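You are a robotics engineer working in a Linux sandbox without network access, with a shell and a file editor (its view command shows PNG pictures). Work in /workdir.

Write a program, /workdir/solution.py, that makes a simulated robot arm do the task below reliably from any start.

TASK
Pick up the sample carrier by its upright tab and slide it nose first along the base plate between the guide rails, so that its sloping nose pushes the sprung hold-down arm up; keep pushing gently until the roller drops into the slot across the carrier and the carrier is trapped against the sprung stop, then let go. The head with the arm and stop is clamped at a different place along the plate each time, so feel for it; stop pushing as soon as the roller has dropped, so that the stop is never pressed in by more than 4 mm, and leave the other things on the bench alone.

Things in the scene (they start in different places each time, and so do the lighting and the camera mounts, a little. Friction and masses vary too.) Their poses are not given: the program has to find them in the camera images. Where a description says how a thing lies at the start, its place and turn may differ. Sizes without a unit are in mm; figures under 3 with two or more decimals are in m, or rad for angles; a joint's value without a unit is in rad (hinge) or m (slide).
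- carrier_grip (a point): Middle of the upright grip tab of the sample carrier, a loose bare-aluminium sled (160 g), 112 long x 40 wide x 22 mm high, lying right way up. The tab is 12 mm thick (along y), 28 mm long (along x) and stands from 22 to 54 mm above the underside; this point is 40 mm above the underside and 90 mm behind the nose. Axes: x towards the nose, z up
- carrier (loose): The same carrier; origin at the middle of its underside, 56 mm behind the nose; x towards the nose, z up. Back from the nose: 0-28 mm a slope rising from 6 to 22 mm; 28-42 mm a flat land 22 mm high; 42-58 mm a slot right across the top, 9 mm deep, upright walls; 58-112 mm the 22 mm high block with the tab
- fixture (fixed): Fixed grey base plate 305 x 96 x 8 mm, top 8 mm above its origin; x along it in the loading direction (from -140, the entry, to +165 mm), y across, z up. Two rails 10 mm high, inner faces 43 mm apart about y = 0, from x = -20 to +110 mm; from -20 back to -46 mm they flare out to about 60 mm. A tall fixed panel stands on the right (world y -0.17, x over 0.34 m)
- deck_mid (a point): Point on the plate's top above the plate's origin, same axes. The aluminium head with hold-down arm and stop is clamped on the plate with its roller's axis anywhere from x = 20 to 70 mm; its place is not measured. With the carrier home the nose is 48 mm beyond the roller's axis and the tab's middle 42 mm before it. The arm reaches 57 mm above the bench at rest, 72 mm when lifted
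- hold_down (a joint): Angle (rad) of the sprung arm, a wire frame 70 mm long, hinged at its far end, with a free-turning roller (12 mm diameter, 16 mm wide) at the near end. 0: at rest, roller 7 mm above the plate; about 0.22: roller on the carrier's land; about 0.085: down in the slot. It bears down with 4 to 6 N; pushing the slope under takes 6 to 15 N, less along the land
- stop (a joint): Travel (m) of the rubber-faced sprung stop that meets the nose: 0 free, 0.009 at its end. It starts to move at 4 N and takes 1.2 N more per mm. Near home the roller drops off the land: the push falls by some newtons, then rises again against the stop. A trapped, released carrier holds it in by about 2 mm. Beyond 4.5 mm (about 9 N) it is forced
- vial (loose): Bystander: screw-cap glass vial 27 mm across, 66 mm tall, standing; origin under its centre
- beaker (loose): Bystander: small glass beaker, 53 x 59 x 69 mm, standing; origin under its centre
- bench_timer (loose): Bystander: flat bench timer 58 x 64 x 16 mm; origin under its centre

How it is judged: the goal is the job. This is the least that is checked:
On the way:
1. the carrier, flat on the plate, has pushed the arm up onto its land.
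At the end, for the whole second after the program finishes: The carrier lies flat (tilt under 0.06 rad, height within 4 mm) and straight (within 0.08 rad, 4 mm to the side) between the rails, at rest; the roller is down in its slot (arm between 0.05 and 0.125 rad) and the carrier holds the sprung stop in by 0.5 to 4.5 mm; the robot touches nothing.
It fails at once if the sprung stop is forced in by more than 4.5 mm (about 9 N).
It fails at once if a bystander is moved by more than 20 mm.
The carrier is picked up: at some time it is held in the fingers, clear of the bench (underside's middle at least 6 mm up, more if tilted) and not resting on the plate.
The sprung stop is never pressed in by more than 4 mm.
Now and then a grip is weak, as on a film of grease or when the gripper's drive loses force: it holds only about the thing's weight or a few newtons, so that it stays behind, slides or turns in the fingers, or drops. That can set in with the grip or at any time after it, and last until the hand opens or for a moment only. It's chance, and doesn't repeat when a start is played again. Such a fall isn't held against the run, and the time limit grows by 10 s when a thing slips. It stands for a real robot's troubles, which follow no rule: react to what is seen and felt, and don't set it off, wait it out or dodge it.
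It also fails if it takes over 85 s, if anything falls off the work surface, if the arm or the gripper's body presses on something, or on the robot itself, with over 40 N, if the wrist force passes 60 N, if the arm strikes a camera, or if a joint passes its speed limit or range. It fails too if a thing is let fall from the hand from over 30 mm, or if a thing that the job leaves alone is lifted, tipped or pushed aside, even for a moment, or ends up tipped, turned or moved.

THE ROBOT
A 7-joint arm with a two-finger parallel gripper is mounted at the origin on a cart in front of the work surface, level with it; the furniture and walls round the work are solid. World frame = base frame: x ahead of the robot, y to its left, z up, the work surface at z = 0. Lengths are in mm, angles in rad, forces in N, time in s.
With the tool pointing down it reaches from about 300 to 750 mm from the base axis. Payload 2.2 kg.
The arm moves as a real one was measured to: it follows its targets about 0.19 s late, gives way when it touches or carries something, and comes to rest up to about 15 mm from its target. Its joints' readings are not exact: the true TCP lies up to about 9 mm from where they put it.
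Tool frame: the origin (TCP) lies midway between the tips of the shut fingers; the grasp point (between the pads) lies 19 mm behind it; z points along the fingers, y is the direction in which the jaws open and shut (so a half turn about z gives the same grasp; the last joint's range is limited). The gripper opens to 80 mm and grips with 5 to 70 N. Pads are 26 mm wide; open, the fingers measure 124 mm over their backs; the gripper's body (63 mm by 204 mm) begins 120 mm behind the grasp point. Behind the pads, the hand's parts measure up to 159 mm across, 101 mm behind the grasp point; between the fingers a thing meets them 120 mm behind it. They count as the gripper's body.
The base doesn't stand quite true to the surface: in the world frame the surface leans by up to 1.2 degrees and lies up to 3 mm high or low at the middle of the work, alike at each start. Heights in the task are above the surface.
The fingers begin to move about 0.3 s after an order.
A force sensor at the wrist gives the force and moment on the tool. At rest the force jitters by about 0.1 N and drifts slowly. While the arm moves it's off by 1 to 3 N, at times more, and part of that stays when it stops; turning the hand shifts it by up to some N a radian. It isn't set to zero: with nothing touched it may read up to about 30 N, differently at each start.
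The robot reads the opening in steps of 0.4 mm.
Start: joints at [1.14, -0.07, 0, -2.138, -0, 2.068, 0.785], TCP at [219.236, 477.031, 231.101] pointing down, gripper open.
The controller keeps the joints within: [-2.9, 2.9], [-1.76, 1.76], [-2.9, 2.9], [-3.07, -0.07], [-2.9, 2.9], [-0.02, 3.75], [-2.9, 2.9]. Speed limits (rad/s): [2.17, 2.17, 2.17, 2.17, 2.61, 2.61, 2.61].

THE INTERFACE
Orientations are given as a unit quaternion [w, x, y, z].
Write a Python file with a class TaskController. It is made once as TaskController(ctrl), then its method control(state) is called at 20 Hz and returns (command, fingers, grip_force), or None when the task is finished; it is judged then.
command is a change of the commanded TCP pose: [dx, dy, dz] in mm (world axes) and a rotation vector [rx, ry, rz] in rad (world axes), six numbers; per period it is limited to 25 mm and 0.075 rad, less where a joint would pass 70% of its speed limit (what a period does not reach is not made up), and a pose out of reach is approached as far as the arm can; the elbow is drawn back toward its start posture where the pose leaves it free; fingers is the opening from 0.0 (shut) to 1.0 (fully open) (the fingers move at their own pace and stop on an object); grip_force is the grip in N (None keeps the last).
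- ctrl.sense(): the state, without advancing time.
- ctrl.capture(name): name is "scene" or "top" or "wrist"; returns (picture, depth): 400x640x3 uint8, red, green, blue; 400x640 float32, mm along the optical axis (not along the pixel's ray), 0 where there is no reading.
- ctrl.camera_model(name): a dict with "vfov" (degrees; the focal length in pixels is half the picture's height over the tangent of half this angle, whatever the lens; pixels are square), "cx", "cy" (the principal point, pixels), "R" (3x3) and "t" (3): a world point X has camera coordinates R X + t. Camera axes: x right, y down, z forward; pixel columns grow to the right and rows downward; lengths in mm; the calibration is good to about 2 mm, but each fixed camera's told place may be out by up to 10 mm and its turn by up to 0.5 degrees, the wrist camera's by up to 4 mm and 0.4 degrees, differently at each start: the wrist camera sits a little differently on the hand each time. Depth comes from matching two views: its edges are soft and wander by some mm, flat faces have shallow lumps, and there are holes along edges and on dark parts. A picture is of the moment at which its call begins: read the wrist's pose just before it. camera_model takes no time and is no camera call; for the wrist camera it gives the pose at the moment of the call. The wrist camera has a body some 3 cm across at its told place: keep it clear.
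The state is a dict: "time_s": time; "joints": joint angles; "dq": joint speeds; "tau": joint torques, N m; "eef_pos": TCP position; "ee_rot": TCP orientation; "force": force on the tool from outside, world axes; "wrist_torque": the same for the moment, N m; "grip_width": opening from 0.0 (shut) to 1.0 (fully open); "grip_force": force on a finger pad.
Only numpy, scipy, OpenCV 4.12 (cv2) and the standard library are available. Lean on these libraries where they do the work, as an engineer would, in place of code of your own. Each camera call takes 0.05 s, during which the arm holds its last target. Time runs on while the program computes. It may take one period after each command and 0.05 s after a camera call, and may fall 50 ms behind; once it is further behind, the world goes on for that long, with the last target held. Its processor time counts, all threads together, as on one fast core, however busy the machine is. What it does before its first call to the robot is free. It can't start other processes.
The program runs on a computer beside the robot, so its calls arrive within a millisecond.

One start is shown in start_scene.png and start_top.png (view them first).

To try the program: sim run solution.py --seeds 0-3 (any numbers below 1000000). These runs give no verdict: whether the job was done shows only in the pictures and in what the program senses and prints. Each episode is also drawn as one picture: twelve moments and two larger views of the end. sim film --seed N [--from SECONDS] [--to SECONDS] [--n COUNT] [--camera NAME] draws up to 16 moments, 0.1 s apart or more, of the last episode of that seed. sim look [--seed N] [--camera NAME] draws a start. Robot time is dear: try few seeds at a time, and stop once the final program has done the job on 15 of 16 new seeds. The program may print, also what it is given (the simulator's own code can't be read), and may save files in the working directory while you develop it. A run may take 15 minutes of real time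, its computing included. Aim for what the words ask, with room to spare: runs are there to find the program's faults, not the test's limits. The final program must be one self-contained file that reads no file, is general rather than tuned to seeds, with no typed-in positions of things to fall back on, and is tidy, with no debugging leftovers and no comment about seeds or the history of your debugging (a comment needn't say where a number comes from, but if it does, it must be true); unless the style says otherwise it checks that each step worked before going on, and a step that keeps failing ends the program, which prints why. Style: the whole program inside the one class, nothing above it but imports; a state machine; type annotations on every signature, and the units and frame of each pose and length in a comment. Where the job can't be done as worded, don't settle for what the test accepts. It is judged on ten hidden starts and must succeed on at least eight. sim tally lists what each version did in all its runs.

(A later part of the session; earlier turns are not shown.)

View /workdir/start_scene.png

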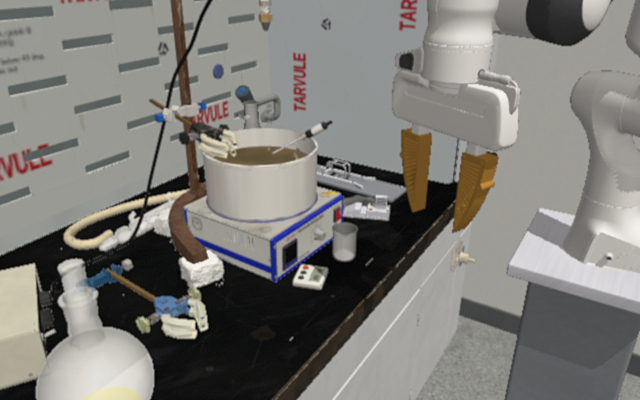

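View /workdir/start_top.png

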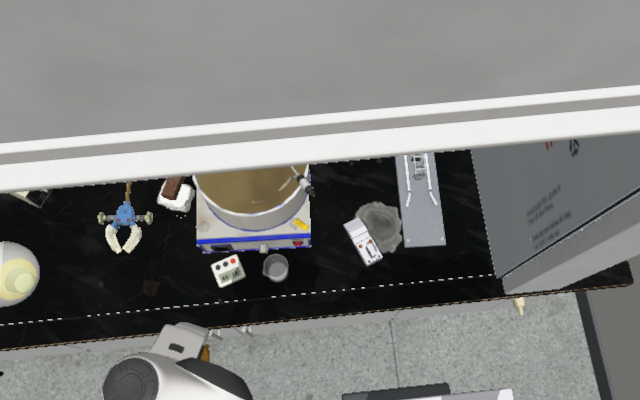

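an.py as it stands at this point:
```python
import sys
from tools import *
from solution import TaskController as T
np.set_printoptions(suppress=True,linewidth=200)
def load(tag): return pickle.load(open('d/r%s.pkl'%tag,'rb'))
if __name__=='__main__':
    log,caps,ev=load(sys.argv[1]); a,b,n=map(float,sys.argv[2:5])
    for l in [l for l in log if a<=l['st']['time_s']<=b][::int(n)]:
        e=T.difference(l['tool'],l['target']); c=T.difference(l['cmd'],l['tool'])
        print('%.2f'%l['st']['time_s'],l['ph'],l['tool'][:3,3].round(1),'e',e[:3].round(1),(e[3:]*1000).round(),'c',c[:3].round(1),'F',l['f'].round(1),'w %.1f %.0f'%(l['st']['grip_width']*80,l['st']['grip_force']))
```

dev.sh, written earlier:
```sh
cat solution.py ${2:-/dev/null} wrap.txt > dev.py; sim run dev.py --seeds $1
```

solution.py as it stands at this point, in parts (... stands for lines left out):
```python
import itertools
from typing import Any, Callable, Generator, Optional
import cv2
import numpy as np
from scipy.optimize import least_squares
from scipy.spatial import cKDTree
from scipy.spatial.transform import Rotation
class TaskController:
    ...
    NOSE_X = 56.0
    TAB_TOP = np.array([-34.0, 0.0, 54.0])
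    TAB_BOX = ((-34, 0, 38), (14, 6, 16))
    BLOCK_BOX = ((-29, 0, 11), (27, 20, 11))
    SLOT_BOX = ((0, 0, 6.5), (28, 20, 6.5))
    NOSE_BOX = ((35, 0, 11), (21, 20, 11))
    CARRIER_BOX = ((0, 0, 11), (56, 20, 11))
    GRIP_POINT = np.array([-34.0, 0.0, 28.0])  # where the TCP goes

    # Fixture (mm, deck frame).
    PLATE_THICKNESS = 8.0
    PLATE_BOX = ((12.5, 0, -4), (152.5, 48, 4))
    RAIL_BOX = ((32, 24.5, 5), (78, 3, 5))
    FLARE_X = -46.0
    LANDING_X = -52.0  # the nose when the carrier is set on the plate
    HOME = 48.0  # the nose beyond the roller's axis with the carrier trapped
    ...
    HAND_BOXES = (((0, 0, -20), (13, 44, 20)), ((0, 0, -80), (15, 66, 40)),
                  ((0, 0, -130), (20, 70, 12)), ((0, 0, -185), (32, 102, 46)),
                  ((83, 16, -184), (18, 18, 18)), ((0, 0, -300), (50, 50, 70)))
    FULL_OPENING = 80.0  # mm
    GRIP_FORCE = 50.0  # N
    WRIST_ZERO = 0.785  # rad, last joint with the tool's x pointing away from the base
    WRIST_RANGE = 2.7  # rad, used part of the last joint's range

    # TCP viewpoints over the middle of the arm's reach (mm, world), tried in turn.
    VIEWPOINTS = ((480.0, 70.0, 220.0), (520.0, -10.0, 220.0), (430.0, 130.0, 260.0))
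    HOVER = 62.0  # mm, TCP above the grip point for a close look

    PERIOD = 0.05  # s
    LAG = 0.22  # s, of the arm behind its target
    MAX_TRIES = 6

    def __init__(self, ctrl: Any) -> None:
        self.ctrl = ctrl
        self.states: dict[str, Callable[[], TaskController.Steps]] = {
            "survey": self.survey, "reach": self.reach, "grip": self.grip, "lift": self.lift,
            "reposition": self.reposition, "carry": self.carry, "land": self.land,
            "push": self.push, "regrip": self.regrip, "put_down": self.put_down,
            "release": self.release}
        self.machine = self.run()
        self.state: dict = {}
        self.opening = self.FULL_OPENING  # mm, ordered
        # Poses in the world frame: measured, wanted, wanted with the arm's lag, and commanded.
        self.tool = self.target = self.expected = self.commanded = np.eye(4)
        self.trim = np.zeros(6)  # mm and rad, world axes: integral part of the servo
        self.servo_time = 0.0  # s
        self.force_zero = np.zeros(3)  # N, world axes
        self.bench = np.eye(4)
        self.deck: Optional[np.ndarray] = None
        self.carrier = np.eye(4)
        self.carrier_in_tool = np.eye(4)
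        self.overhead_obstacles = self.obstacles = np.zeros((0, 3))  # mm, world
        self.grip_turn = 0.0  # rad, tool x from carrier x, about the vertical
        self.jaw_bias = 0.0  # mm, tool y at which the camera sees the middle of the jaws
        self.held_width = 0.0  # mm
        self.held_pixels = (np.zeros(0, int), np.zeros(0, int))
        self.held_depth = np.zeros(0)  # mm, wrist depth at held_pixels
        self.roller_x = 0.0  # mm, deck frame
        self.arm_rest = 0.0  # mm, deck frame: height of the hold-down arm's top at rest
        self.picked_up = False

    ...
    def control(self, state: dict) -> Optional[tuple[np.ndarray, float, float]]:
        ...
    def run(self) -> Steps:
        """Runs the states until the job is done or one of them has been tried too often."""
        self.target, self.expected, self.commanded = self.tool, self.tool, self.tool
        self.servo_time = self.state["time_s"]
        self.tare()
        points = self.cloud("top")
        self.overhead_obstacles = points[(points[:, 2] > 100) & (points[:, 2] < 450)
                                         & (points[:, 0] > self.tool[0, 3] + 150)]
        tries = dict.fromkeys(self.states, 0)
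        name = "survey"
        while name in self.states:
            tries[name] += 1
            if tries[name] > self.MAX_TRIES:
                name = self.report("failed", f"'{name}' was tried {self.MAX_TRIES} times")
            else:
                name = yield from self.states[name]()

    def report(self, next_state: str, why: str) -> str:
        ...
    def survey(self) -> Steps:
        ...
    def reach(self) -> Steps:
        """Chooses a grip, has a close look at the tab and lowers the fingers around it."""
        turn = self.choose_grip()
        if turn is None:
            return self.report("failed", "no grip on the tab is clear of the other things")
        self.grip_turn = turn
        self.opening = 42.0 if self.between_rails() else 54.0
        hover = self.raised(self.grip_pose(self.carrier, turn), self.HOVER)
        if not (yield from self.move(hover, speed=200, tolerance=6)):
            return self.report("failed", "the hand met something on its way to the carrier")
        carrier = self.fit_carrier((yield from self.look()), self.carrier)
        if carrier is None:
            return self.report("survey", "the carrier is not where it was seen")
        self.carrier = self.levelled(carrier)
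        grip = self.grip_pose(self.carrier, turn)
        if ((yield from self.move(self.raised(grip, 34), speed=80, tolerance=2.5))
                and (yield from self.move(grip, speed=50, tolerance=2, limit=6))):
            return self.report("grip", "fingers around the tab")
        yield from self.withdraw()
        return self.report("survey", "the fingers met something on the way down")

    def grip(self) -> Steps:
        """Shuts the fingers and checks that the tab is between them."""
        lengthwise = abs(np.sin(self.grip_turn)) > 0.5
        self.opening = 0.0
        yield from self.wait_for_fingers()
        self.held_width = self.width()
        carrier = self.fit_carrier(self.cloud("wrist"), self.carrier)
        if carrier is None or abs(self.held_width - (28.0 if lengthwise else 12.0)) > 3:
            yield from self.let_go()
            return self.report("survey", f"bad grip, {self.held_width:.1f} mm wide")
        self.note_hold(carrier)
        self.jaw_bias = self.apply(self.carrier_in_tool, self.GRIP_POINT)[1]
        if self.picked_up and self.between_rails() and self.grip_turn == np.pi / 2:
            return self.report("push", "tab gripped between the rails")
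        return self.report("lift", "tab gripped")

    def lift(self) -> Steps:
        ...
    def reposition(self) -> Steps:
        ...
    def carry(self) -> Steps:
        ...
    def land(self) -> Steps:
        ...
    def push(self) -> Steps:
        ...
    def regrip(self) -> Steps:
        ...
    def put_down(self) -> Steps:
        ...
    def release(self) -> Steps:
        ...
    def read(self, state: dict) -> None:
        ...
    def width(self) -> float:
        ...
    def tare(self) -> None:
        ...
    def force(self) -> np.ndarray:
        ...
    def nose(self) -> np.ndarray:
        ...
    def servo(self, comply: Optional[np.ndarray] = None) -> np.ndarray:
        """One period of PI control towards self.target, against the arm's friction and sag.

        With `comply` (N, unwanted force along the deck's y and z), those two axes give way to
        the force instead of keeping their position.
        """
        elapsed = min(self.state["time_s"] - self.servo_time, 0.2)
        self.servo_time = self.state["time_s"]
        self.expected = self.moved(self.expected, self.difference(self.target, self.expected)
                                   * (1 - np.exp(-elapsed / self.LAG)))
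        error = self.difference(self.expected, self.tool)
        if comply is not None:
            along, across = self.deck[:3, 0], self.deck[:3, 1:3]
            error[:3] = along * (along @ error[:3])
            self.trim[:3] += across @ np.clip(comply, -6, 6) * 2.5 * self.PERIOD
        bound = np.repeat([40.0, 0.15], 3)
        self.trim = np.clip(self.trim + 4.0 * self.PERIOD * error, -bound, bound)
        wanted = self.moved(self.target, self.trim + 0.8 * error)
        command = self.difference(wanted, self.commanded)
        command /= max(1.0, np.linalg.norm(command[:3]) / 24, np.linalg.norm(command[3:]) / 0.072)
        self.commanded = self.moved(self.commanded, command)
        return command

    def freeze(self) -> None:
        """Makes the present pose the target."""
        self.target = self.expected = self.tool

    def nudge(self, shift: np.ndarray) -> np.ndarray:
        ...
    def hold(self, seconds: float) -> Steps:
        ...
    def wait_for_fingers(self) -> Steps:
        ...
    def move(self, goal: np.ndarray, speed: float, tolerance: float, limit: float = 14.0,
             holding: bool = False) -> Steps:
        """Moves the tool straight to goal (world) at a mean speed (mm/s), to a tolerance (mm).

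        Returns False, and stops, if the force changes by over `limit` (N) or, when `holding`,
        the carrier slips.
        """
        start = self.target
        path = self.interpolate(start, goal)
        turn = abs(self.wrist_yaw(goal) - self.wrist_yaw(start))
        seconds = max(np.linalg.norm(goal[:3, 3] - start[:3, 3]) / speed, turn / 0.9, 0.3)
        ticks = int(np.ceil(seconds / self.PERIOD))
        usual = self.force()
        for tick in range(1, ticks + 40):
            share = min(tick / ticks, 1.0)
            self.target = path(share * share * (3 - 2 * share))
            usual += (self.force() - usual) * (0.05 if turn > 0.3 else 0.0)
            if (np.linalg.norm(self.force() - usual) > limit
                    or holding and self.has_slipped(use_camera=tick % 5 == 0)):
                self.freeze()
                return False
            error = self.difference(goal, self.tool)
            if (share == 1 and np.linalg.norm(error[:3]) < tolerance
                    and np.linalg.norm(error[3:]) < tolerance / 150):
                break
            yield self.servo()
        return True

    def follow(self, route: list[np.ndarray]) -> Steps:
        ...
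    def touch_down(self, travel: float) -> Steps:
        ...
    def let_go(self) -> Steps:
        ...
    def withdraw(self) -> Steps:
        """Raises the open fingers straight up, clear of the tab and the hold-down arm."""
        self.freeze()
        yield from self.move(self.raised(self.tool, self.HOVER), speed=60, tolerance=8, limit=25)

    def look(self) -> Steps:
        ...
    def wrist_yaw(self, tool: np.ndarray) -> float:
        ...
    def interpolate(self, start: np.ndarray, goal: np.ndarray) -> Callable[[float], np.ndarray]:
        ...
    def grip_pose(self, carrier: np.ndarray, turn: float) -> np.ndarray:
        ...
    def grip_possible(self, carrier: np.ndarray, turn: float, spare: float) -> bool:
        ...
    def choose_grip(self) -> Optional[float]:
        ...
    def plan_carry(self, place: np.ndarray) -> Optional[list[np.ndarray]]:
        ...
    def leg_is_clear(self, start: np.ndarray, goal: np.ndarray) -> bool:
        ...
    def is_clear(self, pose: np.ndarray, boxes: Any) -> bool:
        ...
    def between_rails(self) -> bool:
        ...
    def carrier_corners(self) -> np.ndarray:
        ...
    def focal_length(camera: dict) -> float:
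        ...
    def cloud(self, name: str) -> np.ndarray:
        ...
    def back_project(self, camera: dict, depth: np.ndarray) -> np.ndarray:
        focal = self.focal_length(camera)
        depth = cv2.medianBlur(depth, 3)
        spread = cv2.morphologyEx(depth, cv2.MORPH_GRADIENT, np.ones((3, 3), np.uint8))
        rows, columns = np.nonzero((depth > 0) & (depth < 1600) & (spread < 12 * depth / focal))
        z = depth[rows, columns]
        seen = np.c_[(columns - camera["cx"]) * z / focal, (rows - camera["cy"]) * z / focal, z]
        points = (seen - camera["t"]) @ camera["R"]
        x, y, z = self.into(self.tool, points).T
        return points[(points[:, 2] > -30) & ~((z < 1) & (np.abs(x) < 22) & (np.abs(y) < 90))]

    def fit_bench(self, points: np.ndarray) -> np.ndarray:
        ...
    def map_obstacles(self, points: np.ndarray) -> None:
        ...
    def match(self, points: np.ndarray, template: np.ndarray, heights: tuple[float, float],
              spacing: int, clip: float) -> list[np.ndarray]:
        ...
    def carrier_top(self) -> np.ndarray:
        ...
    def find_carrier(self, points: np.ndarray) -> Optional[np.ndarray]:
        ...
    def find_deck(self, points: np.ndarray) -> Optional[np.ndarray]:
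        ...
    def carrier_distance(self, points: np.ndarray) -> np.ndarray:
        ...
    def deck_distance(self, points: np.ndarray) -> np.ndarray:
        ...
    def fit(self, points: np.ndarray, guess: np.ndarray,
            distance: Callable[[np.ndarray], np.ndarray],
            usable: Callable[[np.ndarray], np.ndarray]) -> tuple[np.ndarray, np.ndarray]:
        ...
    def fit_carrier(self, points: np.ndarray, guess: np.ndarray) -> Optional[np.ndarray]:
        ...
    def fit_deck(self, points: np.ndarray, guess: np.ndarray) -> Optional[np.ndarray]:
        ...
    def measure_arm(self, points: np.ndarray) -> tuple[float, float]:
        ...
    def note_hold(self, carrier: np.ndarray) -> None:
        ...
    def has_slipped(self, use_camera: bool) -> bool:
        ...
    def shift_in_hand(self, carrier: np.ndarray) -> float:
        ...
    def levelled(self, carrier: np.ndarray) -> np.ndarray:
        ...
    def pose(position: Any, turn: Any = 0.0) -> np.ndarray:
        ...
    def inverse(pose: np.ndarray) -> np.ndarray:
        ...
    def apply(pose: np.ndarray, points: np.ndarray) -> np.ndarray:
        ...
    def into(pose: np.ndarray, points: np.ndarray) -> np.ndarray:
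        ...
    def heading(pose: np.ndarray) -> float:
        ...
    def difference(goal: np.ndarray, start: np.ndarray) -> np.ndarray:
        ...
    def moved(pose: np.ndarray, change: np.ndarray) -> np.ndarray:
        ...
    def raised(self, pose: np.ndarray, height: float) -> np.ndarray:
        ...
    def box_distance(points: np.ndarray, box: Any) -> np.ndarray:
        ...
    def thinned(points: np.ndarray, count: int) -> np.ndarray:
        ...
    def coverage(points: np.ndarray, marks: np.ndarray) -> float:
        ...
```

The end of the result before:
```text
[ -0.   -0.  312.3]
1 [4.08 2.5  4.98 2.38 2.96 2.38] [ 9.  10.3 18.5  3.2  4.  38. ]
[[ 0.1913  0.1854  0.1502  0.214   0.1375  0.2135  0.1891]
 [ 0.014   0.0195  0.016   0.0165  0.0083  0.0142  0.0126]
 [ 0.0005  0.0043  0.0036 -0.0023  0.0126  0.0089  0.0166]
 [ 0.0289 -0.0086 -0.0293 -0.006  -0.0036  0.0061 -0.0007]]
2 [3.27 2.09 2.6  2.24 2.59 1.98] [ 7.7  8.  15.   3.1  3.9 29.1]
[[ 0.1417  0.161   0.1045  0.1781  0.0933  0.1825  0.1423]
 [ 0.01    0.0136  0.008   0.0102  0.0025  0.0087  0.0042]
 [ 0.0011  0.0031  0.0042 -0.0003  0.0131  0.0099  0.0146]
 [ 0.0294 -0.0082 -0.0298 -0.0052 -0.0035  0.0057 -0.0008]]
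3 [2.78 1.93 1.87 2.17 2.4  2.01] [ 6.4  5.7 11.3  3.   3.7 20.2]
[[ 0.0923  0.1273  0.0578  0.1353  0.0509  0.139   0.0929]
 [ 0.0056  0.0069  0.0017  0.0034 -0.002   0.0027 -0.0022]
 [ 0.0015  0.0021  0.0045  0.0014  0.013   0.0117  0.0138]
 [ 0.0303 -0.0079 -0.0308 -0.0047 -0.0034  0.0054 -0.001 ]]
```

```bash
cd /workdir; python3 - <<'E'
s=open('solution.py').read()
def rep(a,b):
    global s
    assert s.count(a)==1,a
    s=s.replace(a,b)
rep('''        elapsed = min(self.state["time_s"] - self.servo_time, 0.2)
        self.servo_time = self.state["time_s"]
        self.expected = self.moved(self.expected, self.difference(self.target, self.expected)
                                   * (1 - np.exp(-elapsed / self.LAG)))
        error = self.difference(self.expected, self.tool)
''','''        now = self.state["time_s"]
        self.recent_targets.append((now, self.target))
        while len(self.recent_targets) > 1 and self.recent_targets[1][0] <= now - self.LAG:
            del self.recent_targets[0]
        error = self.difference(self.recent_targets[0][1], self.tool)
''')
rep("self.trim + 4.0 * self.PERIOD","self.trim + 2.2 * self.PERIOD")
rep("self.trim + 0.8 * error","self.trim + 0.25 * error")
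rep("np.clip(comply, -6, 6) * 2.5","np.clip(comply, -6, 6) * 1.5")
rep("        self.target = self.expected = self.tool\n","        self.target = self.tool\n        self.recent_targets = []\n")
rep('''        self.target, self.expected, self.commanded = self.tool, self.tool, self.tool
        self.servo_time = self.state["time_s"]
''','''        self.target = self.commanded = self.tool
''')
rep('''        # Poses in the world frame: measured, wanted, wanted with the arm's lag, and commanded.
        self.tool = self.target = self.expected = self.commanded = np.eye(4)
''','''        self.tool = self.target = self.commanded = np.eye(4)  # measured, wanted, commanded; world
        self.recent_targets: list[tuple[float, np.ndarray]] = []  # time (s) and pose (world)
''')
rep("        self.servo_time = 0.0  # s\n","")
rep("LAG = 0.22","LAG = 0.19")
rep('''        seconds = max(np.linalg.norm(goal[:3, 3] - start[:3, 3]) / speed, turn / 0.9, 0.3)
''','''        distance = np.linalg.norm(goal[:3, 3] - start[:3, 3])
        seconds = max(distance / speed, np.sqrt(distance / 60), turn / 0.9, np.sqrt(turn * 2), 0.3)
''')
rep("if (share == 1 and np","if (tick >= ticks + 4 and np")
rep("range(1, ticks + 40)","range(1, ticks + 30)")
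rep("~((z < 1) & (np.abs(x) < 22) & (np.abs(y) < 90))]","~finger]")
rep('''        return points[(points[:, 2] > -30)''','''        finger = (z < 0) & (np.abs(x) < 20) & (np.abs(y) < self.width() / 2 + 8 - 0.6 * z)
        return points[(points[:, 2] > -30)''')
rep("speed=80, tolerance=2.5","speed=60, tolerance=2.5")
rep("speed=50, tolerance=2, limit=6","speed=30, tolerance=2, limit=6")
rep("abs(self.held_width - (28.0 if lengthwise else 12.0)) > 3","abs(self.held_width - (28.0 if lengthwise else 12.0)) > 4.5")
rep("speed=60, tolerance=8, limit=25","speed=30, tolerance=8, limit=25")
rep("GRIP_POINT = np.array([-34.0, 0.0, 28.0])","GRIP_POINT = np.array([-34.0, 0.0, 29.0])")
open('solution.py','w').write(s)
E
cat > t1.py <<'E'
from an import *
log,caps,ev=load('+7.4'); e=[e for e in ev if e['n']=='grip'][0]
n,st,m,p,d,ph=[c for c in caps if c[5]=='grip'][0]
t=T(None); t.read(st); P=t.back_project(m,d); g=e['carrier']
near = P[np.all(np.abs(t.into(g, P) - (0, 0, 30)) < (72, 36, 42), axis=1)]
pose,on=t.fit(near,g,t.carrier_distance,lambda p:p[:,2]>11.5); print(t.coverage(on,t.carrier_top()),t.difference(pose,g).round(3), (t.inverse(t.tool)@pose).round(3))
E
python3 t1.py; bash dev.sh 0
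```

```text
0.8541666666666666 [-0.879  1.998 -0.099  0.004 -0.004  0.01 ] [[ 0.011  1.     0.009  0.262]
 [ 1.    -0.011 -0.007 36.283]
 [-0.007  0.009 -1.    21.938]
 [ 0.     0.     0.     1.   ]]
seed 0: stopped at 83.01 s: the program stopped with an error, or used up its computing time (83.01 s, 1.86 s of it while the program computed)
  peaks (forces smoothed over 0.04 s; joint_speed as a share of its limit): {'wrist_N': 2.27, 'joint_speed': 0.47}
  printed:
    Traceback (most recent call last):
      File "/workdir/dev.py", line 787, in control
        s.sv=1; _pk.dump((s.log,s.caps,s.ev),open('d/r%s.pkl'%s.tag,'wb')); print('tag',s.tag)
                ~~~~~~~~^^^^^^^^^^^^^^^^^^^^^^^^^^^^^^^^^^^^^^^^^^^^^^^^^^
    OSError: [Errno 27] File too large
      4.0 s: carrier and fixture found -> reach
      9.4 s: fingers around the tab -> grip
     10.5 s: tab gripped -> lift
     12.2 s: the carrier did not come up with the hand -> put_down
     16.0 s: carrier let go -> survey
     17.9 s: carrier and fixture found -> reach
     24.3 s: fingers around the tab -> grip
     28.4 s: bad grip, 23.0 mm wide -> survey
     30.4 s: carrier and fixture found -> reach
     36.0 s: fingers around the tab -> grip
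     40.1 s: bad grip, 23.0 mm wide -> survey
     42.1 s: carrier and fixture found -> reach
     47.7 s: fingers around the tab -> grip
     52.0 s: bad grip, 23.0 mm wide -> survey
     53.9 s: carrier and fixture found -> reach
     59.1 s: fingers around the tab -> grip
     63.3 s: bad grip, 23.0 mm wide -> survey
     65.2 s: carrier and fixture found -> reach
     70.9 s: fingers around the tab -> grip
     72.1 s: tab gripped -> lift
     73.2 s: lifted -> carry
     76.1 s: above the plate -> land
     79.6 s: carrier on the plate -> push
seed 0 drawn, picture: /workdir/pics/film_12_0.png
1 run
```

View /workdir/pics/film_12_0.png

```bash
cd /workdir; ls -la d; sim film --seed 0 --from 9 --to 28 --n 16 --camera wrist
```

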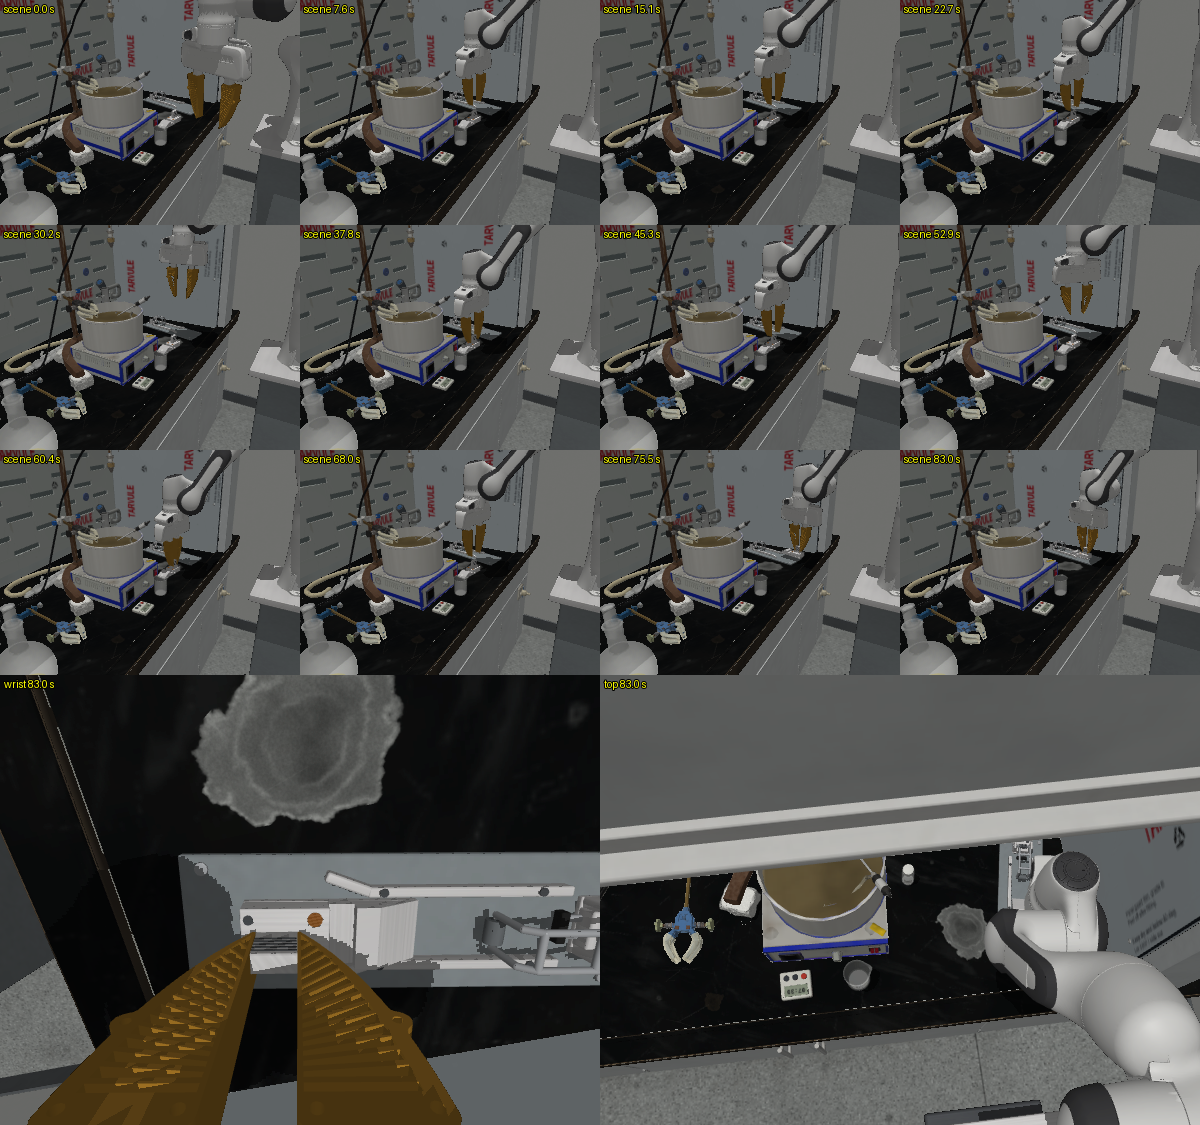

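```text
total 128840
drwxr-xr-x 2 agent agent     4096 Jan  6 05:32 .
drwxr-xr-x 4 agent agent     4096 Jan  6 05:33 ..
-rw-r--r-- 1 agent agent  5377729 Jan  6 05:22 p0_1799212924653.pkl
-rw-r--r-- 1 agent agent  5377729 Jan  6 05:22 p0_1799212925046.pkl
-rw-r--r-- 1 agent agent  5377729 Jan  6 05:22 p0_1799212926807.pkl
-rw-r--r-- 1 agent agent  5377729 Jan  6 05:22 p0_1799212926914.pkl
-rw-r--r-- 1 agent agent  5377729 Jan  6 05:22 p0_1799212934177.pkl
-rw-r--r-- 1 agent agent  5377729 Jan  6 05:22 p0_1799212934490.pkl
-rw-r--r-- 1 agent agent  5377729 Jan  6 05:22 p0_1799212935036.pkl
-rw-r--r-- 1 agent agent  5377729 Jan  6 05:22 p0_1799212936063.pkl
-rw-r--r-- 1 agent agent 10891679 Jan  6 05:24 p1_1799213055010.pkl
-rw-r--r-- 1 agent agent 10891679 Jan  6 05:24 p1_1799213055025.pkl
-rw-r--r-- 1 agent agent 67108864 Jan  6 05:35 r+7.4.pkl
picture: /workdir/pics/part_0_0.png
```

View /workdir/pics/part_0_0.png

```bash
cd /workdir; cat > salv.py <<'E'
from an import *
u=pickle._Unpickler(open('d/r+7.4.pkl','rb'))
try: u.load()
except Exception as e: print(type(e))
st=u.metastack+[u.stack]; print([[type(x).__name__ for x in s[:3]]+[len(s)] for s in st])
log=st[0][0]; caps=[c for c in st[1]]
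pickle.dump((log,caps,[]),open('d/rA.pkl','wb'))
for n,s,m,p,d,ph in caps:
    if ph in('grip','lift'):
        t=T(None); t.read(s); P=t.back_project(m,d); g=t.tool@t.inverse(t.grip_pose(np.eye(4),np.pi/2))
        c=t.fit_carrier(P,g); print(round(s['time_s'],2),ph,s['grip_width']*80,t.tool[:3,3].round(1),None if c is None else (t.difference(t.inverse(g)@c,np.eye(4)).round(3),c[:3,3].round(1)))
E
python3 salv.py; python3 an.py A 4 13 3; python3 an.py A 71 84 3
```

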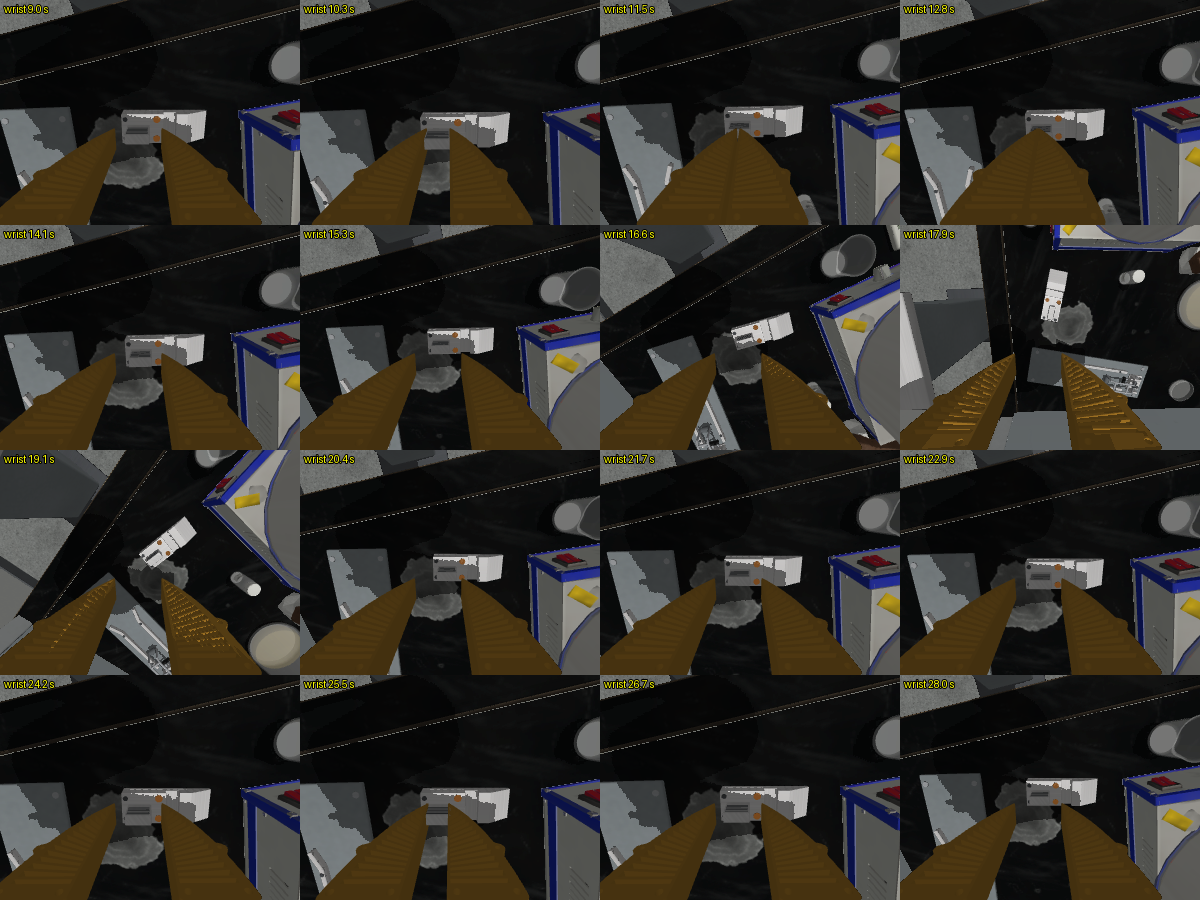

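```text
<class 'EOFError'>
[['list', 'list', 2], ['tuple', 'tuple', 'tuple', 36], ['str', 'dict', 'dict', 5], ['int', 'tuple', 'Float32DType', 5]]
10.46 grip 26.51031055900621 [499.1 104.9  29.8] (array([ 2.177,  1.693,  1.853, -0.009, -0.001,  0.007]), array([506. , 140. ,   2.1]))
10.51 grip 26.51031055900621 [499.1 104.9  29.8] (array([ 2.202,  1.653,  1.892, -0.008, -0.002,  0.005]), array([506. , 140.1,   2.1]))
12.21 lift 0.3488198757763975 [498.4 106.2  56.4] None
25.17 grip 23.02211180124224 [500.9 106.7  30.1] (array([ 2.277,  0.47 ,  1.665, -0.009, -0.003,  0.004]), array([508.3, 141.7,   2.1]))
36.87 grip 23.02211180124224 [502.  105.2  30. ] (array([ 2.36 ,  2.033,  1.728, -0.01 , -0.005,  0.007]), array([508. , 140.6,   2. ]))
48.62 grip 23.02211180124224 [501.6 104.7  30.1] (array([ 2.447,  1.74 ,  1.583, -0.01 , -0.003,  0.008]), array([507.9, 140.1,   2.1]))
60.05 grip 23.02211180124224 [501.  103.6  29.9] (array([ 2.281,  1.205,  1.839, -0.009, -0.004,  0.006]), array([507.7, 138.7,   2.1]))
71.97 grip 24.766211180124227 [501.5 102.7  29.9] (array([ 2.366,  1.825,  1.839, -0.011, -0.002,  0.006]), array([507.6, 138.1,   2.1]))
72.09 grip 24.766211180124227 [501.5 102.7  29.9] (array([ 2.382,  1.788,  1.824, -0.012, -0.003,  0.005]), array([507.7, 138.1,   2.1]))
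73.14 lift 24.766211180124227 [503.  102.7  57.7] (array([ 1.689,  1.939,  0.911, -0.007,  0.015,  0.012]), array([509.2, 137.4,  29. ]))
73.19 lift 24.766211180124227 [502.8 102.6  57.5] (array([ 1.521,  1.846,  0.937, -0.009,  0.015,  0.006]), array([509. , 137.2,  28.9]))
4.00 start [484.2  66.7 220. ] e [0. 0. 0.] [0. 0. 0.] c [5.3 2.6 1. ] F [-1.9  0.1 -0.2] w 21.6 0
4.49 reach [484.2  66.5 219.9] e [-0.3 -0.9  2.8] [ -0.   0. -30.] c [ 5.6  3.7 -2. ] F [-1.8  0.1 -0.3] w 19.9 0
4.64 reach [484.   66.9 219.4] e [-1.3 -2.4 10.4] [  1.   1. -98.] c [ 6.7  5.2 -9.8] F [-1.6 -0.1  0.1] w 19.9 0
4.79 reach [484.8  68.2 216.3] e [-1.6 -4.  19.4] [   2.    1. -168.] c [  7.1   6.9 -20.6] F [-2.3 -0.3  0.2] w 26.2 0
4.94 reach [487.7  70.8 207.5] e [-0.1 -4.9 25.6] [   3.   -2. -221.] c [  4.9   7.9 -29.2] F [-1.7 -0.2  1.1] w 40.5 0
5.09 reach [489.2  74.3 191.7] e [-0.2 -5.3 26.4] [   3.   -2. -252.] c [  4.2   8.4 -31.3] F [-3.  -0.4 -0.6] w 52.7 0
5.24 reach [489.7  78.3 172.9] e [-1.3 -5.4 24.8] [   1.   -2. -261.] c [  5.1   8.4 -30. ] F [-2.9 -1.7  0.2] w 54.1 0
5.39 reach [490.5  82.4 154.6] e [-2.  -5.2 23.1] [   1.   -2. -251.] c [  6.    8.3 -28.4] F [-4.  -0.8 -0.7] w 54.1 0
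5.54 reach [491.8  86.4 137.5] e [-2.1 -4.8 21. ] [   0.   -2. -224.] c [  6.2   7.8 -26.4] F [-4.1 -1.6  0.7] w 54.1 0
5.69 reach [493.2  90.  121.6] e [-1.9 -4.  17.2] [  -0.   -2. -180.] c [  6.1   7.  -22.7] F [-4.  -2.3  0.8] w 54.1 0
5.84 reach [494.5  93.1 107.4] e [-1.3 -2.8 11.1] [  -2.   -0. -119.] c [  5.6   5.8 -16.3] F [-4.  -3.3 -0.4] w 54.1 0
5.99 reach [495.6  95.4  96.4] e [-0.5 -1.2  3.1] [ -3.   2. -42.] c [ 4.8  4.2 -7.4] F [-3.8 -2.8 -0. ] w 54.1 0
6.14 reach [496.   96.5  90.1] e [-0.  -0.1 -3.2] [-3.  4. 17.] c [4.3 3.1 0.3] F [-4.6 -3.4 -0.2] w 54.1 0
6.29 reach [496.4  96.8  89.1] e [0. 0. 0.] [0. 0. 0.] c [4.  2.8 1.3] F [-4.4 -3.7 -0. ] w 54.1 0
6.44 reach [496.6  96.7  89.1] e [0. 0. 0.] [0. 0. 0.] c [3.8 2.8 1.3] F [-4.4 -3.5 -0. ] w 54.1 0
6.59 reach [496.6  96.9  89.1] e [0. 0. 0.] [0. 0. 0.] c [3.8 2.7 1.4] F [-4.4 -3.5 -0. ] w 54.1 0
6.74 reach [496.5  97.   89. ] e [0. 0. 0.] [0. 0. 0.] c [3.8 2.6 1.4] F [-4.4 -3.4  0.1] w 54.1 0
6.89 reach [496.5  97.1  89. ] e [0. 0. 0.] [0. 0. 0.] c [3.8 2.5 1.4] F [-4.4 -3.5  0.3] w 54.1 0
7.04 reach [496.5  97.2  89. ] e [0. 0. 0.] [0. 0. 0.] c [3.8 2.3 1.4] F [-4.5 -3.4  0. ] w 54.1 0
7.19 reach [496.5  97.3  88.9] e [-0.  -0.1  0.4] [0. 0. 0.] c [3.9 2.4 0.9] F [-4.4 -3.4  0.1] w 54.1 0
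7.46 reach [496.5  97.4  88.9] e [-0.5 -1.6  5.2] [1. 1. 1.] c [ 4.3  3.9 -4. ] F [-4.5 -3.5  0.1] w 54.1 0
7.61 reach [497.1  98.3  88.8] e [-0.5 -3.3 12.8] [ 2. -0.  3.] c [  4.2   5.6 -12.8] F [-4.3 -3.5  0.1] w 54.1 0
7.76 reach [497.9 100.2  84.9] e [-0.3 -3.8 16. ] [ 2. -2.  7.] c [  3.8   6.4 -18.6] F [-4.5 -3.4  0.8] w 54.1 0
7.91 reach [498.  102.5  75.6] e [-0.5 -2.6  9.9] [ 1. -2. 13.] c [  4.1   5.5 -13.9] F [-4.5 -2.9  0.5] w 54.1 0
8.06 reach [497.8 104.1  65.9] e [-0.7 -1.   0.2] [-1.  1. 16.] c [ 4.6  4.1 -3.5] F [-4.3 -3.3 -0.6] w 54.1 0
8.21 reach [497.4 104.6  61.5] e [-1.1 -0.5 -2.7] [-1.  3. 13.] c [5.5 3.7 1.4] F [-4.7 -3.5 -0.1] w 54.1 0
8.36 reach [497.8 104.6  61.5] e [-0.7 -0.4  1.5] [-1.  2.  9.] c [ 5.3  3.8 -1.6] F [-4.5 -3.9  0.1] w 54.1 0
8.51 reach [498.4 104.6  61.6] e [-0.1 -0.3  7.4] [ 0. -0.  5.] c [ 4.6  3.9 -7.9] F [-4.5 -3.4  0.1] w 54.1 0
8.66 reach [499.2 104.8  60. ] e [ 0.8  0.1 12.4] [ 1. -2.  3.] c [  3.4   3.5 -14.7] F [-4.5 -4.   0.1] w 54.1 0
8.81 reach [499.7 105.   53.9] e [ 1.3  0.3 12.7] [ 0. -3.  3.] c [  2.4   3.2 -16.5] F [-4.3 -3.4  0.1] w 54.1 0
8.96 reach [499.3 104.7  44.9] e [0.9 0.2 9. ] [-0. -1.  2.] c [  2.5   3.3 -13.1] F [-4.6 -4.1 -0. ] w 54.1 0
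9.11 reach [498.9 104.5  36.7] e [ 0.5 -0.   4.2] [-1.  1.  1.] c [ 2.8  3.5 -7.6] F [-4.7 -3.7 -0.2] w 54.1 0
9.26 reach [498.9 104.4  31.6] e [ 0.5 -0.1 -0.2] [-1.  2.  1.] c [ 2.7  3.7 -2.5] F [-4.4 -3.6  0. ] w 54.1 0
9.41 grip [498.9 104.4  29.8] e [0. 0. 0.] [0. 0. 0.] c [ 2.5  3.6 -0.3] F [-4.4 -3.4 -0.1] w 54.1 0
9.56 grip [499.1 104.6  29.9] e [0. 0. 0.] [0. 0. 0.] c [ 2.3  3.4 -0.4] F [-4.3 -3.5  0. ] w 54.1 0
9.71 grip [499.1 104.8  29.9] e [0. 0. 0.] [0. 0. 0.] c [ 2.3  3.3 -0.4] F [-4.4 -3.6 -0.1] w 54.1 0
9.86 grip [499.1 104.9  29.8] e [0. 0. 0.] [0. 0. 0.] c [ 2.3  3.2 -0.3] F [-4.5 -3.7 -0. ] w 43.3 0
10.01 grip [499.1 104.9  29.8] e [0. 0. 0.] [0. 0. 0.] c [ 2.4  3.2 -0.3] F [-5.2 -4.5  0.1] w 28.6 0
10.16 grip [499.2 104.9  29.8] e [0. 0. 0.] [0. 0. 0.] c [ 2.3  3.2 -0.3] F [-4.6 -3.7  0.5] w 25.1 50
10.31 grip [499.1 104.9  29.8] e [0. 0. 0.] [0. 0. 0.] c [ 2.3  3.2 -0.3] F [-4.5 -3.9  0.4] w 26.5 8
10.46 lift [499.1 104.9  29.8] e [-0.   0.  -0.4] [ 0.  0. -0.] c [2.4 3.2 0.3] F [-4.4 -3.7  0.6] w 26.5 8
10.71 lift [499.1 104.9  29.8] e [-0.  -0.1 -5.4] [ 0.  0. -0.] c [2.3 3.3 5.4] F [-4.5 -3.8  0.5] w 26.5 8
10.86 lift [499.1 104.9  29.8] e [ -0.   -0.2 -13.3] [ 1.  0. -0.] c [ 2.4  3.4 14.6] F [-4.5 -3.9 -0.1] w 26.5 8
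11.01 lift [500.1 105.4  31.6] e [  0.9   0.1 -19. ] [ 2. -3. -1.] c [ 1.1  2.9 24. ] F [-4.7 -3.9 -1.3] w 26.5 8
11.16 lift [503.1 106.7  38.8] e [  3.9   1.3 -15. ] [  5. -14.  -1.] c [-3.7  1.1 23.4] F [-4.8 -3.3 -1.5] w 26.2 8
11.31 lift [502.8 107.   48.8] e [ 3.6  1.6 -5. ] [  6. -15.  -1.] c [-4.6  0.2 14.3] F [-4.5 -3.9 -0.6] w 24.8 8
11.46 lift [502.2 106.9  56.3] e [3.  1.6 2.5] [  7. -14.  -2.] c [-4.8 -0.3  5. ] F [-4.  -3.8  0.2] w 9.4 0
11.61 lift [501.1 106.8  58.3] e [1.9 1.5 4.5] [  6. -11.  -2.] c [-4.2 -0.6  1.1] F [-4.6 -3.6 -0.3] w 0.3 0
11.76 lift [499.8 106.7  57.9] e [0.6 1.3 4.1] [ 6. -7. -2.] c [-2.9 -0.9  0.2] F [-4.4 -3.6  0. ] w 0.3 0
11.91 lift [499.2 106.5  57.7] e [0.  1.2 3.9] [ 5. -5. -2.] c [-2.2 -1.1 -1. ] F [-4.2 -3.6  0. ] w 0.3 0
12.06 lift [498.9 106.3  57.4] e [-0.3  1.   3.7] [ 5. -4. -2.] c [-1.8 -1.2 -1.8] F [-4.2 -3.4 -0.1] w 0.3 0
12.21 put_down [498.4 106.2  56.4] e [0. 0. 0.] [0. 0. 0.] c [-2.  -0.2  2. ] F [-4.4 -3.6  0.1] w 0.3 0
12.41 put_down [497.9 106.1  55.6] e [-0.4 -0.1 -0.8] [-0.  2.  0.] c [-1.4 -0.1  3.3] F [-4.3 -3.3  0.8] w 0.3 0
12.56 put_down [497.9 106.1  55.6] e [0. 0. 0.] [0. 0. 0.] c [-1.3 -0.   3.5] F [-4.1 -3.3  1. ] w 0.3 0
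12.71 put_down [497.9 106.1  55.6] e [0. 0. 0.] [0. 0. 0.] c [-1.3 -0.1  3.5] F [-4.  -3.3  0.9] w 0.3 0
12.86 put_down [498.  106.1  55.6] e [0. 0. 0.] [0. 0. 0.] c [-1.3 -0.1  3.5] F [-4.  -3.3  0.9] w 0.3 0
71.02 grip [501.4 102.9  29.9] e [0. 0. 0.] [0. 0. 0.] c [ 0.7 -4.7  5. ] F [-4.3 -3.6 -0.1] w 54.1 0
71.17 grip [501.5 102.8  29.9] e [0. 0. 0.] [0. 0. 0.] c [ 0.7 -4.5  5. ] F [-4.4 -3.5  0.1] w 54.1 0
71.32 grip [501.5 102.8  29.9] e [0. 0. 0.] [0. 0. 0.] c [ 0.7 -4.5  5. ] F [-4.4 -3.5  0. ] w 47.8 0
71.47 grip [501.5 102.8  29.9] e [0. 0. 0.] [0. 0. 0.] c [ 0.7 -4.5  5. ] F [-4.3 -3.5  0.1] w 33.5 0
71.62 grip [501.5 102.7  29.9] e [0. 0. 0.] [0. 0. 0.] c [ 0.6 -4.5  4.9] F [-4.2 -3.3 -0. ] w 23.0 50
71.77 grip [501.5 102.7  29.9] e [0. 0. 0.] [0. 0. 0.] c [ 0.6 -4.5  5. ] F [-4.3 -3.4 -0.2] w 24.8 30
71.92 grip [501.5 102.7  29.9] e [0. 0. 0.] [0. 0. 0.] c [ 0.6 -4.5  5. ] F [-4.2 -3.6 -0.2] w 24.8 28
72.24 lift [501.5 102.7  29.9] e [-0.  -0.1 -3.2] [ 0.  0. -0.] c [ 0.7 -4.4  8.4] F [-4.3 -3.5 -0.1] w 24.8 28
72.39 lift [501.6 102.7  30.1] e [  0.1  -0.2 -10.4] [ 0. -0. -0.] c [ 0.5 -4.3 16. ] F [-4.3 -3.4 -1.6] w 24.8 28
72.54 lift [502.9 103.   32.5] e [  1.3  -0.  -16. ] [ 1. -5.  0.] c [-1.3 -4.5 24. ] F [-4.4 -3.4 -1.9] w 24.8 28
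72.69 lift [505.6 103.6  39.2] e [  4.    0.4 -14.3] [  3. -14.  -0.] c [-5.8 -5.2 24.8] F [-4.6 -3.1 -2. ] w 24.8 28
72.84 lift [505.  103.3  48.7] e [ 3.4  0.1 -5.2] [  3. -14.  -0.] c [-6.2 -4.9 16.6] F [-4.4 -3.8 -1.6] w 24.8 28
72.99 lift [503.7 102.9  56. ] e [0. 0. 0.] [0. 0. 0.] c [-5.2 -4.5  9.1] F [-4.4 -3.8 -1.8] w 24.8 28
73.14 carry [502.8 102.6  57.5] e [-0.2  0.2 -0.1] [-0.  1.  4.] c [-4.3 -4.6  7.6] F [0. 0. 0.] w 24.8 28
73.39 carry [501.9 102.4  56.9] e [ 1.   4.5 -0.7] [ 0.  3. 53.] c [-5.  -8.9  8.6] F [-0.1 -0.3 -0.1] w 24.8 28
73.59 carry [500.9 100.5  56.2] e [ 4.3 11.7 -1.5] [  0.   7. 120.] c [ -8.4 -17.2  10. ] F [0.1 0.  0.2] w 24.8 28
73.74 carry [498.7  94.8  55.7] e [ 8.  18.6 -2.1] [  0.  12. 194.] c [-12.3 -25.   11.3] F [0.2 1.6 0.2] w 24.8 28
73.94 carry [491.9  80.5  56.5] e [ 8.5 19.5 -1.4] [ -1.  18. 226.] c [-13.3 -27.4  10.9] F [1.  1.2 0.1] w 24.8 28
74.14 carry [482.   62.3  58.1] e [ 6.5 18.2  0. ] [ -1.  23. 209.] c [-10.4 -25.7   9.2] F [0.3 1.7 0.7] w 24.8 28
74.29 carry [475.4  48.8  59.1] e [ 8.3 22.3  0.9] [  0.  23. 264.] c [-11.3 -29.7   7.8] F [1.2 2.5 0.3] w 24.8 28
74.49 carry [466.6  28.   58.8] e [ 7.7 18.7  0.5] [ -2.  16. 225.] c [-10.8 -26.9   8.2] F [ 0.4  2.6 -0.1] w 24.8 28
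74.64 carry [460.   14.2  58.5] e [ 8.5 20.8  0.1] [ -1.  14. 239.] c [-11.  -28.6   8.5] F [2.4 3.3 0.3] w 24.8 28
74.84 carry [451.2  -5.1  58.8] e [ 6.1 15.1  0.3] [ -2.  10. 184.] c [ -8.7 -23.6   8.2] F [ 1.6  3.2 -0.1] w 24.8 28
75.04 carry [443.6 -20.9  59.2] e [3.5 9.6 0.6] [ -1.   5. 106.] c [ -5.2 -17.1   7.6] F [ 2.2  2.8 -0.1] w 24.8 28
75.19 carry [439.2 -29.8  59.5] e [2.  6.9 0.8] [ 0.  3. 79.] c [ -2.9 -13.7   7.1] F [ 3.2  3.6 -0.3] w 24.8 28
75.39 carry [435.1 -38.3  59.5] e [-1.5 -0.3  0.8] [ 2. -0. -6.] c [ 1.2 -6.1  6.8] F [4.  3.6 0.1] w 24.8 28
75.54 carry [434.  -40.8  59.5] e [-2.6 -2.9  0.8] [  2.  -2. -32.] c [ 3.2 -2.5  6.5] F [ 3.8  3.6 -0. ] w 24.8 28
75.74 carry [434.2 -41.   59.6] e [-2.4 -3.1  0.9] [  2.  -2. -34.] c [ 3.8 -1.2  6.1] F [3.8 3.7 0.2] w 24.8 28
75.94 carry [434.4 -39.7  59.6] e [-2.3 -1.8  0.9] [  2.  -3. -30.] c [ 4.4 -2.   5.8] F [ 3.6  3.9 -0.1] w 24.8 28
76.09 land [434.5 -38.1  59.6] e [0. 0. 0.] [0. 0. 0.] c [ 4.7 -3.6  5.6] F [3.6 3.8 0.2] w 24.8 28
76.24 land [434.6 -37.6  59.6] e [0. 0. 0.] [0. 0. 0.] c [ 4.6 -4.2  5.6] F [ 3.7  3.8 -0. ] w 24.8 28
76.39 land [434.6 -37.7  59.6] e [0. 0. 0.] [0. 0. 0.] c [ 4.6 -4.1  5.6] F [3.5 3.8 0.1] w 24.8 28
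76.54 land [434.6 -37.9  59.6] e [0. 0. 0.] [0. 0. 0.] c [ 4.6 -3.9  5.6] F [ 3.6  3.7 -0.1] w 24.8 28
76.69 land [434.6 -37.9  59.6] e [0. 0. 0.] [0. 0. 0.] c [ 4.6 -3.8  5.6] F [3.6 3.8 0.1] w 24.8 28
76.84 land [434.6 -38.   59.7] e [0. 0. 0.] [0. 0. 0.] c [ 4.6 -3.8  5.6] F [3.6 3.7 0.1] w 24.8 28
76.99 land [434.6 -38.   59.7] e [0. 0. 0.] [0. 0. 0.] c [ 4.6 -3.8  5.5] F [3.5 3.8 0.1] w 24.8 28
77.41 land [434.6 -38.1  59.7] e [-0.1 -0.4  1.4] [-2. -1. -3.] c [ 4.8 -3.3  4. ] F [ 3.5  3.8 -0. ] w 24.8 28
77.56 land [434.7 -38.   59.7] e [-0.6 -1.5  6.8] [ -8.  -3. -15.] c [ 5.3 -2.1 -1.5] F [3.4 3.7 0.1] w 24.8 28
77.76 land [435.1 -38.1  59.4] e [-0.9 -3.  12.5] [-14.  -7. -18.] c [  5.6   0.1 -10.3] F [3.5 3.4 0.4] w 24.8 28
77.96 land [435.  -38.3  53. ] e [-1.3 -3.8  8.9] [-17.  -7.  -2.] c [ 6.3  2.  -8.6] F [3.7 3.8 0.3] w 24.8 28
78.11 land [433.9 -37.4  45.9] e [-2.4 -2.9  1.9] [-13.  -2.   6.] c [ 8.4  2.1 -1.6] F [3.3 3.7 0.4] w 24.8 28
78.31 land [433.1 -35.7  41.6] e [-3.2 -1.2 -2.4] [-6.  2.  8.] c [10.5  0.6  4.2] F [ 3.5  3.6 -0.2] w 24.8 28
78.46 land [433.7 -35.4  42. ] e [-2.5 -0.8 -2.1] [-5.  1.  6.] c [10.6  0.4  4.5] F [3.4 3.7 0.2] w 24.8 28
78.66 land [435.7 -35.3  43.1] e [-0.6 -0.8 -1. ] [-4. -3.  4.] c [8.5 0.6 3.5] F [3.5 3.6 0.2] w 24.8 28
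78.81 land [436.2 -35.2  43.4] e [-0.1 -0.6 -0.1] [-3. -4.  3.] c [7.9 0.6 2.8] F [0. 0. 0.] w 24.8 28
78.96 land [436.3 -35.   43.4] e [ 0.1 -0.4  1.8] [-2. -4.  2.] c [7.7 0.5 1.1] F [-0.2  0.1 -0.1] w 24.8 28
79.11 land [436.3 -34.8  43.4] e [ 0.  -0.2  3.5] [-1. -4.  1.] c [ 7.7  0.3 -1.2] F [-0.   0.2  0.1] w 24.8 28
79.26 land [435.6 -34.7  42.3] e [-0.6 -0.   4.3] [-1. -1.  1.] c [ 8.7  0.2 -2.7] F [ 0.2 -0.   0.2] w 24.8 28
79.41 land [434.6 -34.6  40.2] e [-1.6  0.1  3.9] [-0.  2.  1.] c [10.3  0.  -2.8] F [ 0.1 -0.1  0.1] w 24.8 28
79.56 push [434.8 -34.6  37.8] e [-1.2  0.2  0. ] [0. 0. 0.] c [10.4 -0.2  1.3] F [-0.9 -0.1  4.1] w 24.8 28
79.76 push [436.5 -34.7  37.9] e [-3.2  0.8  0.1] [ 0. -3. -0.] c [11.9 -0.8  0.8] F [ 0.1 -0.1  0.2] w 24.8 28
79.96 push [439.  -35.4  37.9] e [-4.4  0.9  0.1] [-0. -4. -0.] c [13.4 -0.9  0.2] F [-0.1  0.3  0.2] w 24.8 28
80.16 push [443.6 -36.3  37.8] e [-3.5  0.7  0.1] [-1. -7.  0.] c [12.3 -0.7 -0.4] F [-0.4 -0.1  0.7] w 24.8 28
80.31 push [447.6 -37.1  37.8] e [-3.1  0.7  0.2] [-2. -9.  0.] c [11.3 -0.5 -0.7] F [-0.4  0.2  1.8] w 24.8 28
80.51 push [452.7 -38.   37.8] e [-1.8  0.5  0.1] [ -2. -12.   0.] c [ 9.3 -0.2 -0.9] F [-0.6 -0.1  2.2] w 24.8 28
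80.71 push [457.1 -38.8  37.7] e [-1.   0.4  0.1] [ -2. -14.   0.] c [ 7.4  0.  -1. ] F [-0.4  0.   2.4] w 24.8 28
80.91 push [460.3 -39.4  37.6] e [-1.5  0.5  0. ] [ -2. -11.   0.] c [ 7.2  0.1 -1. ] F [-0.5 -0.1  2.5] w 24.8 28
81.06 push [462.9 -40.   37.6] e [-2.6  0.6  0. ] [-2. -9.  0.] c [ 7.6 -0.  -1.2] F [-0.6 -0.1  2.3] w 24.8 28
81.26 push [466.5 -40.8  37.6] e [-2.7  0.6  0. ] [-2. -7. -0.] c [ 7.6  0.1 -1.3] F [-0.6  0.3  2.8] w 24.8 28
81.46 push [470.1 -41.5  37.6] e [-2.7  0.5  0. ] [-1. -5.  0.] c [ 7.2  0.2 -1.4] F [-0.8 -0.1  2.7] w 24.8 28
81.66 push [473.7 -42.3  37.6] e [-2.8  0.5  0. ] [-1. -3.  0.] c [ 7.   0.2 -1.5] F [-0.8  0.1  2.7] w 24.8 28
81.81 push [476.4 -42.9  37.5] e [-3.8  0.7  0. ] [-1. -3. -0.] c [ 7.7  0.2 -1.5] F [-0.5  0.2  2.7] w 24.8 28
82.01 push [480.2 -43.7  37.5] e [-3.7  0.6  0. ] [-1. -2. -0.] c [ 7.7  0.2 -1.6] F [-0.8 -0.1  2.6] w 24.8 28
82.21 push [484.  -44.5  37.5] e [-3.5  0.5  0. ] [-1. -1. -0.] c [ 7.4  0.2 -1.7] F [-0.6  0.   2.8] w 24.8 28
82.41 push [487.8 -45.3  37.5] e [-3.5  0.4  0. ] [-1. -1.  0.] c [ 7.2  0.4 -1.8] F [-0.9  0.2  2.4] w 24.8 28
82.56 push [490.6 -45.9  37.5] e [-4.3  0.5  0.1] [-1. -1. -0.] c [ 7.9  0.2 -1.8] F [-0.7 -0.2  3.1] w 24.8 28
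82.76 push [494.5 -46.7  37.5] e [-4.1  0.4  0.1] [-1. -0. -0.] c [ 7.9  0.2 -1.8] F [-0.6 -0.1  2.9] w 24.8 28
82.96 push [498.4 -47.6  37.4] e [-3.9  0.3  0.1] [-1. -0. -0.] c [ 7.5  0.3 -1.9] F [-0.7  0.1  3. ] w 24.8 28
```

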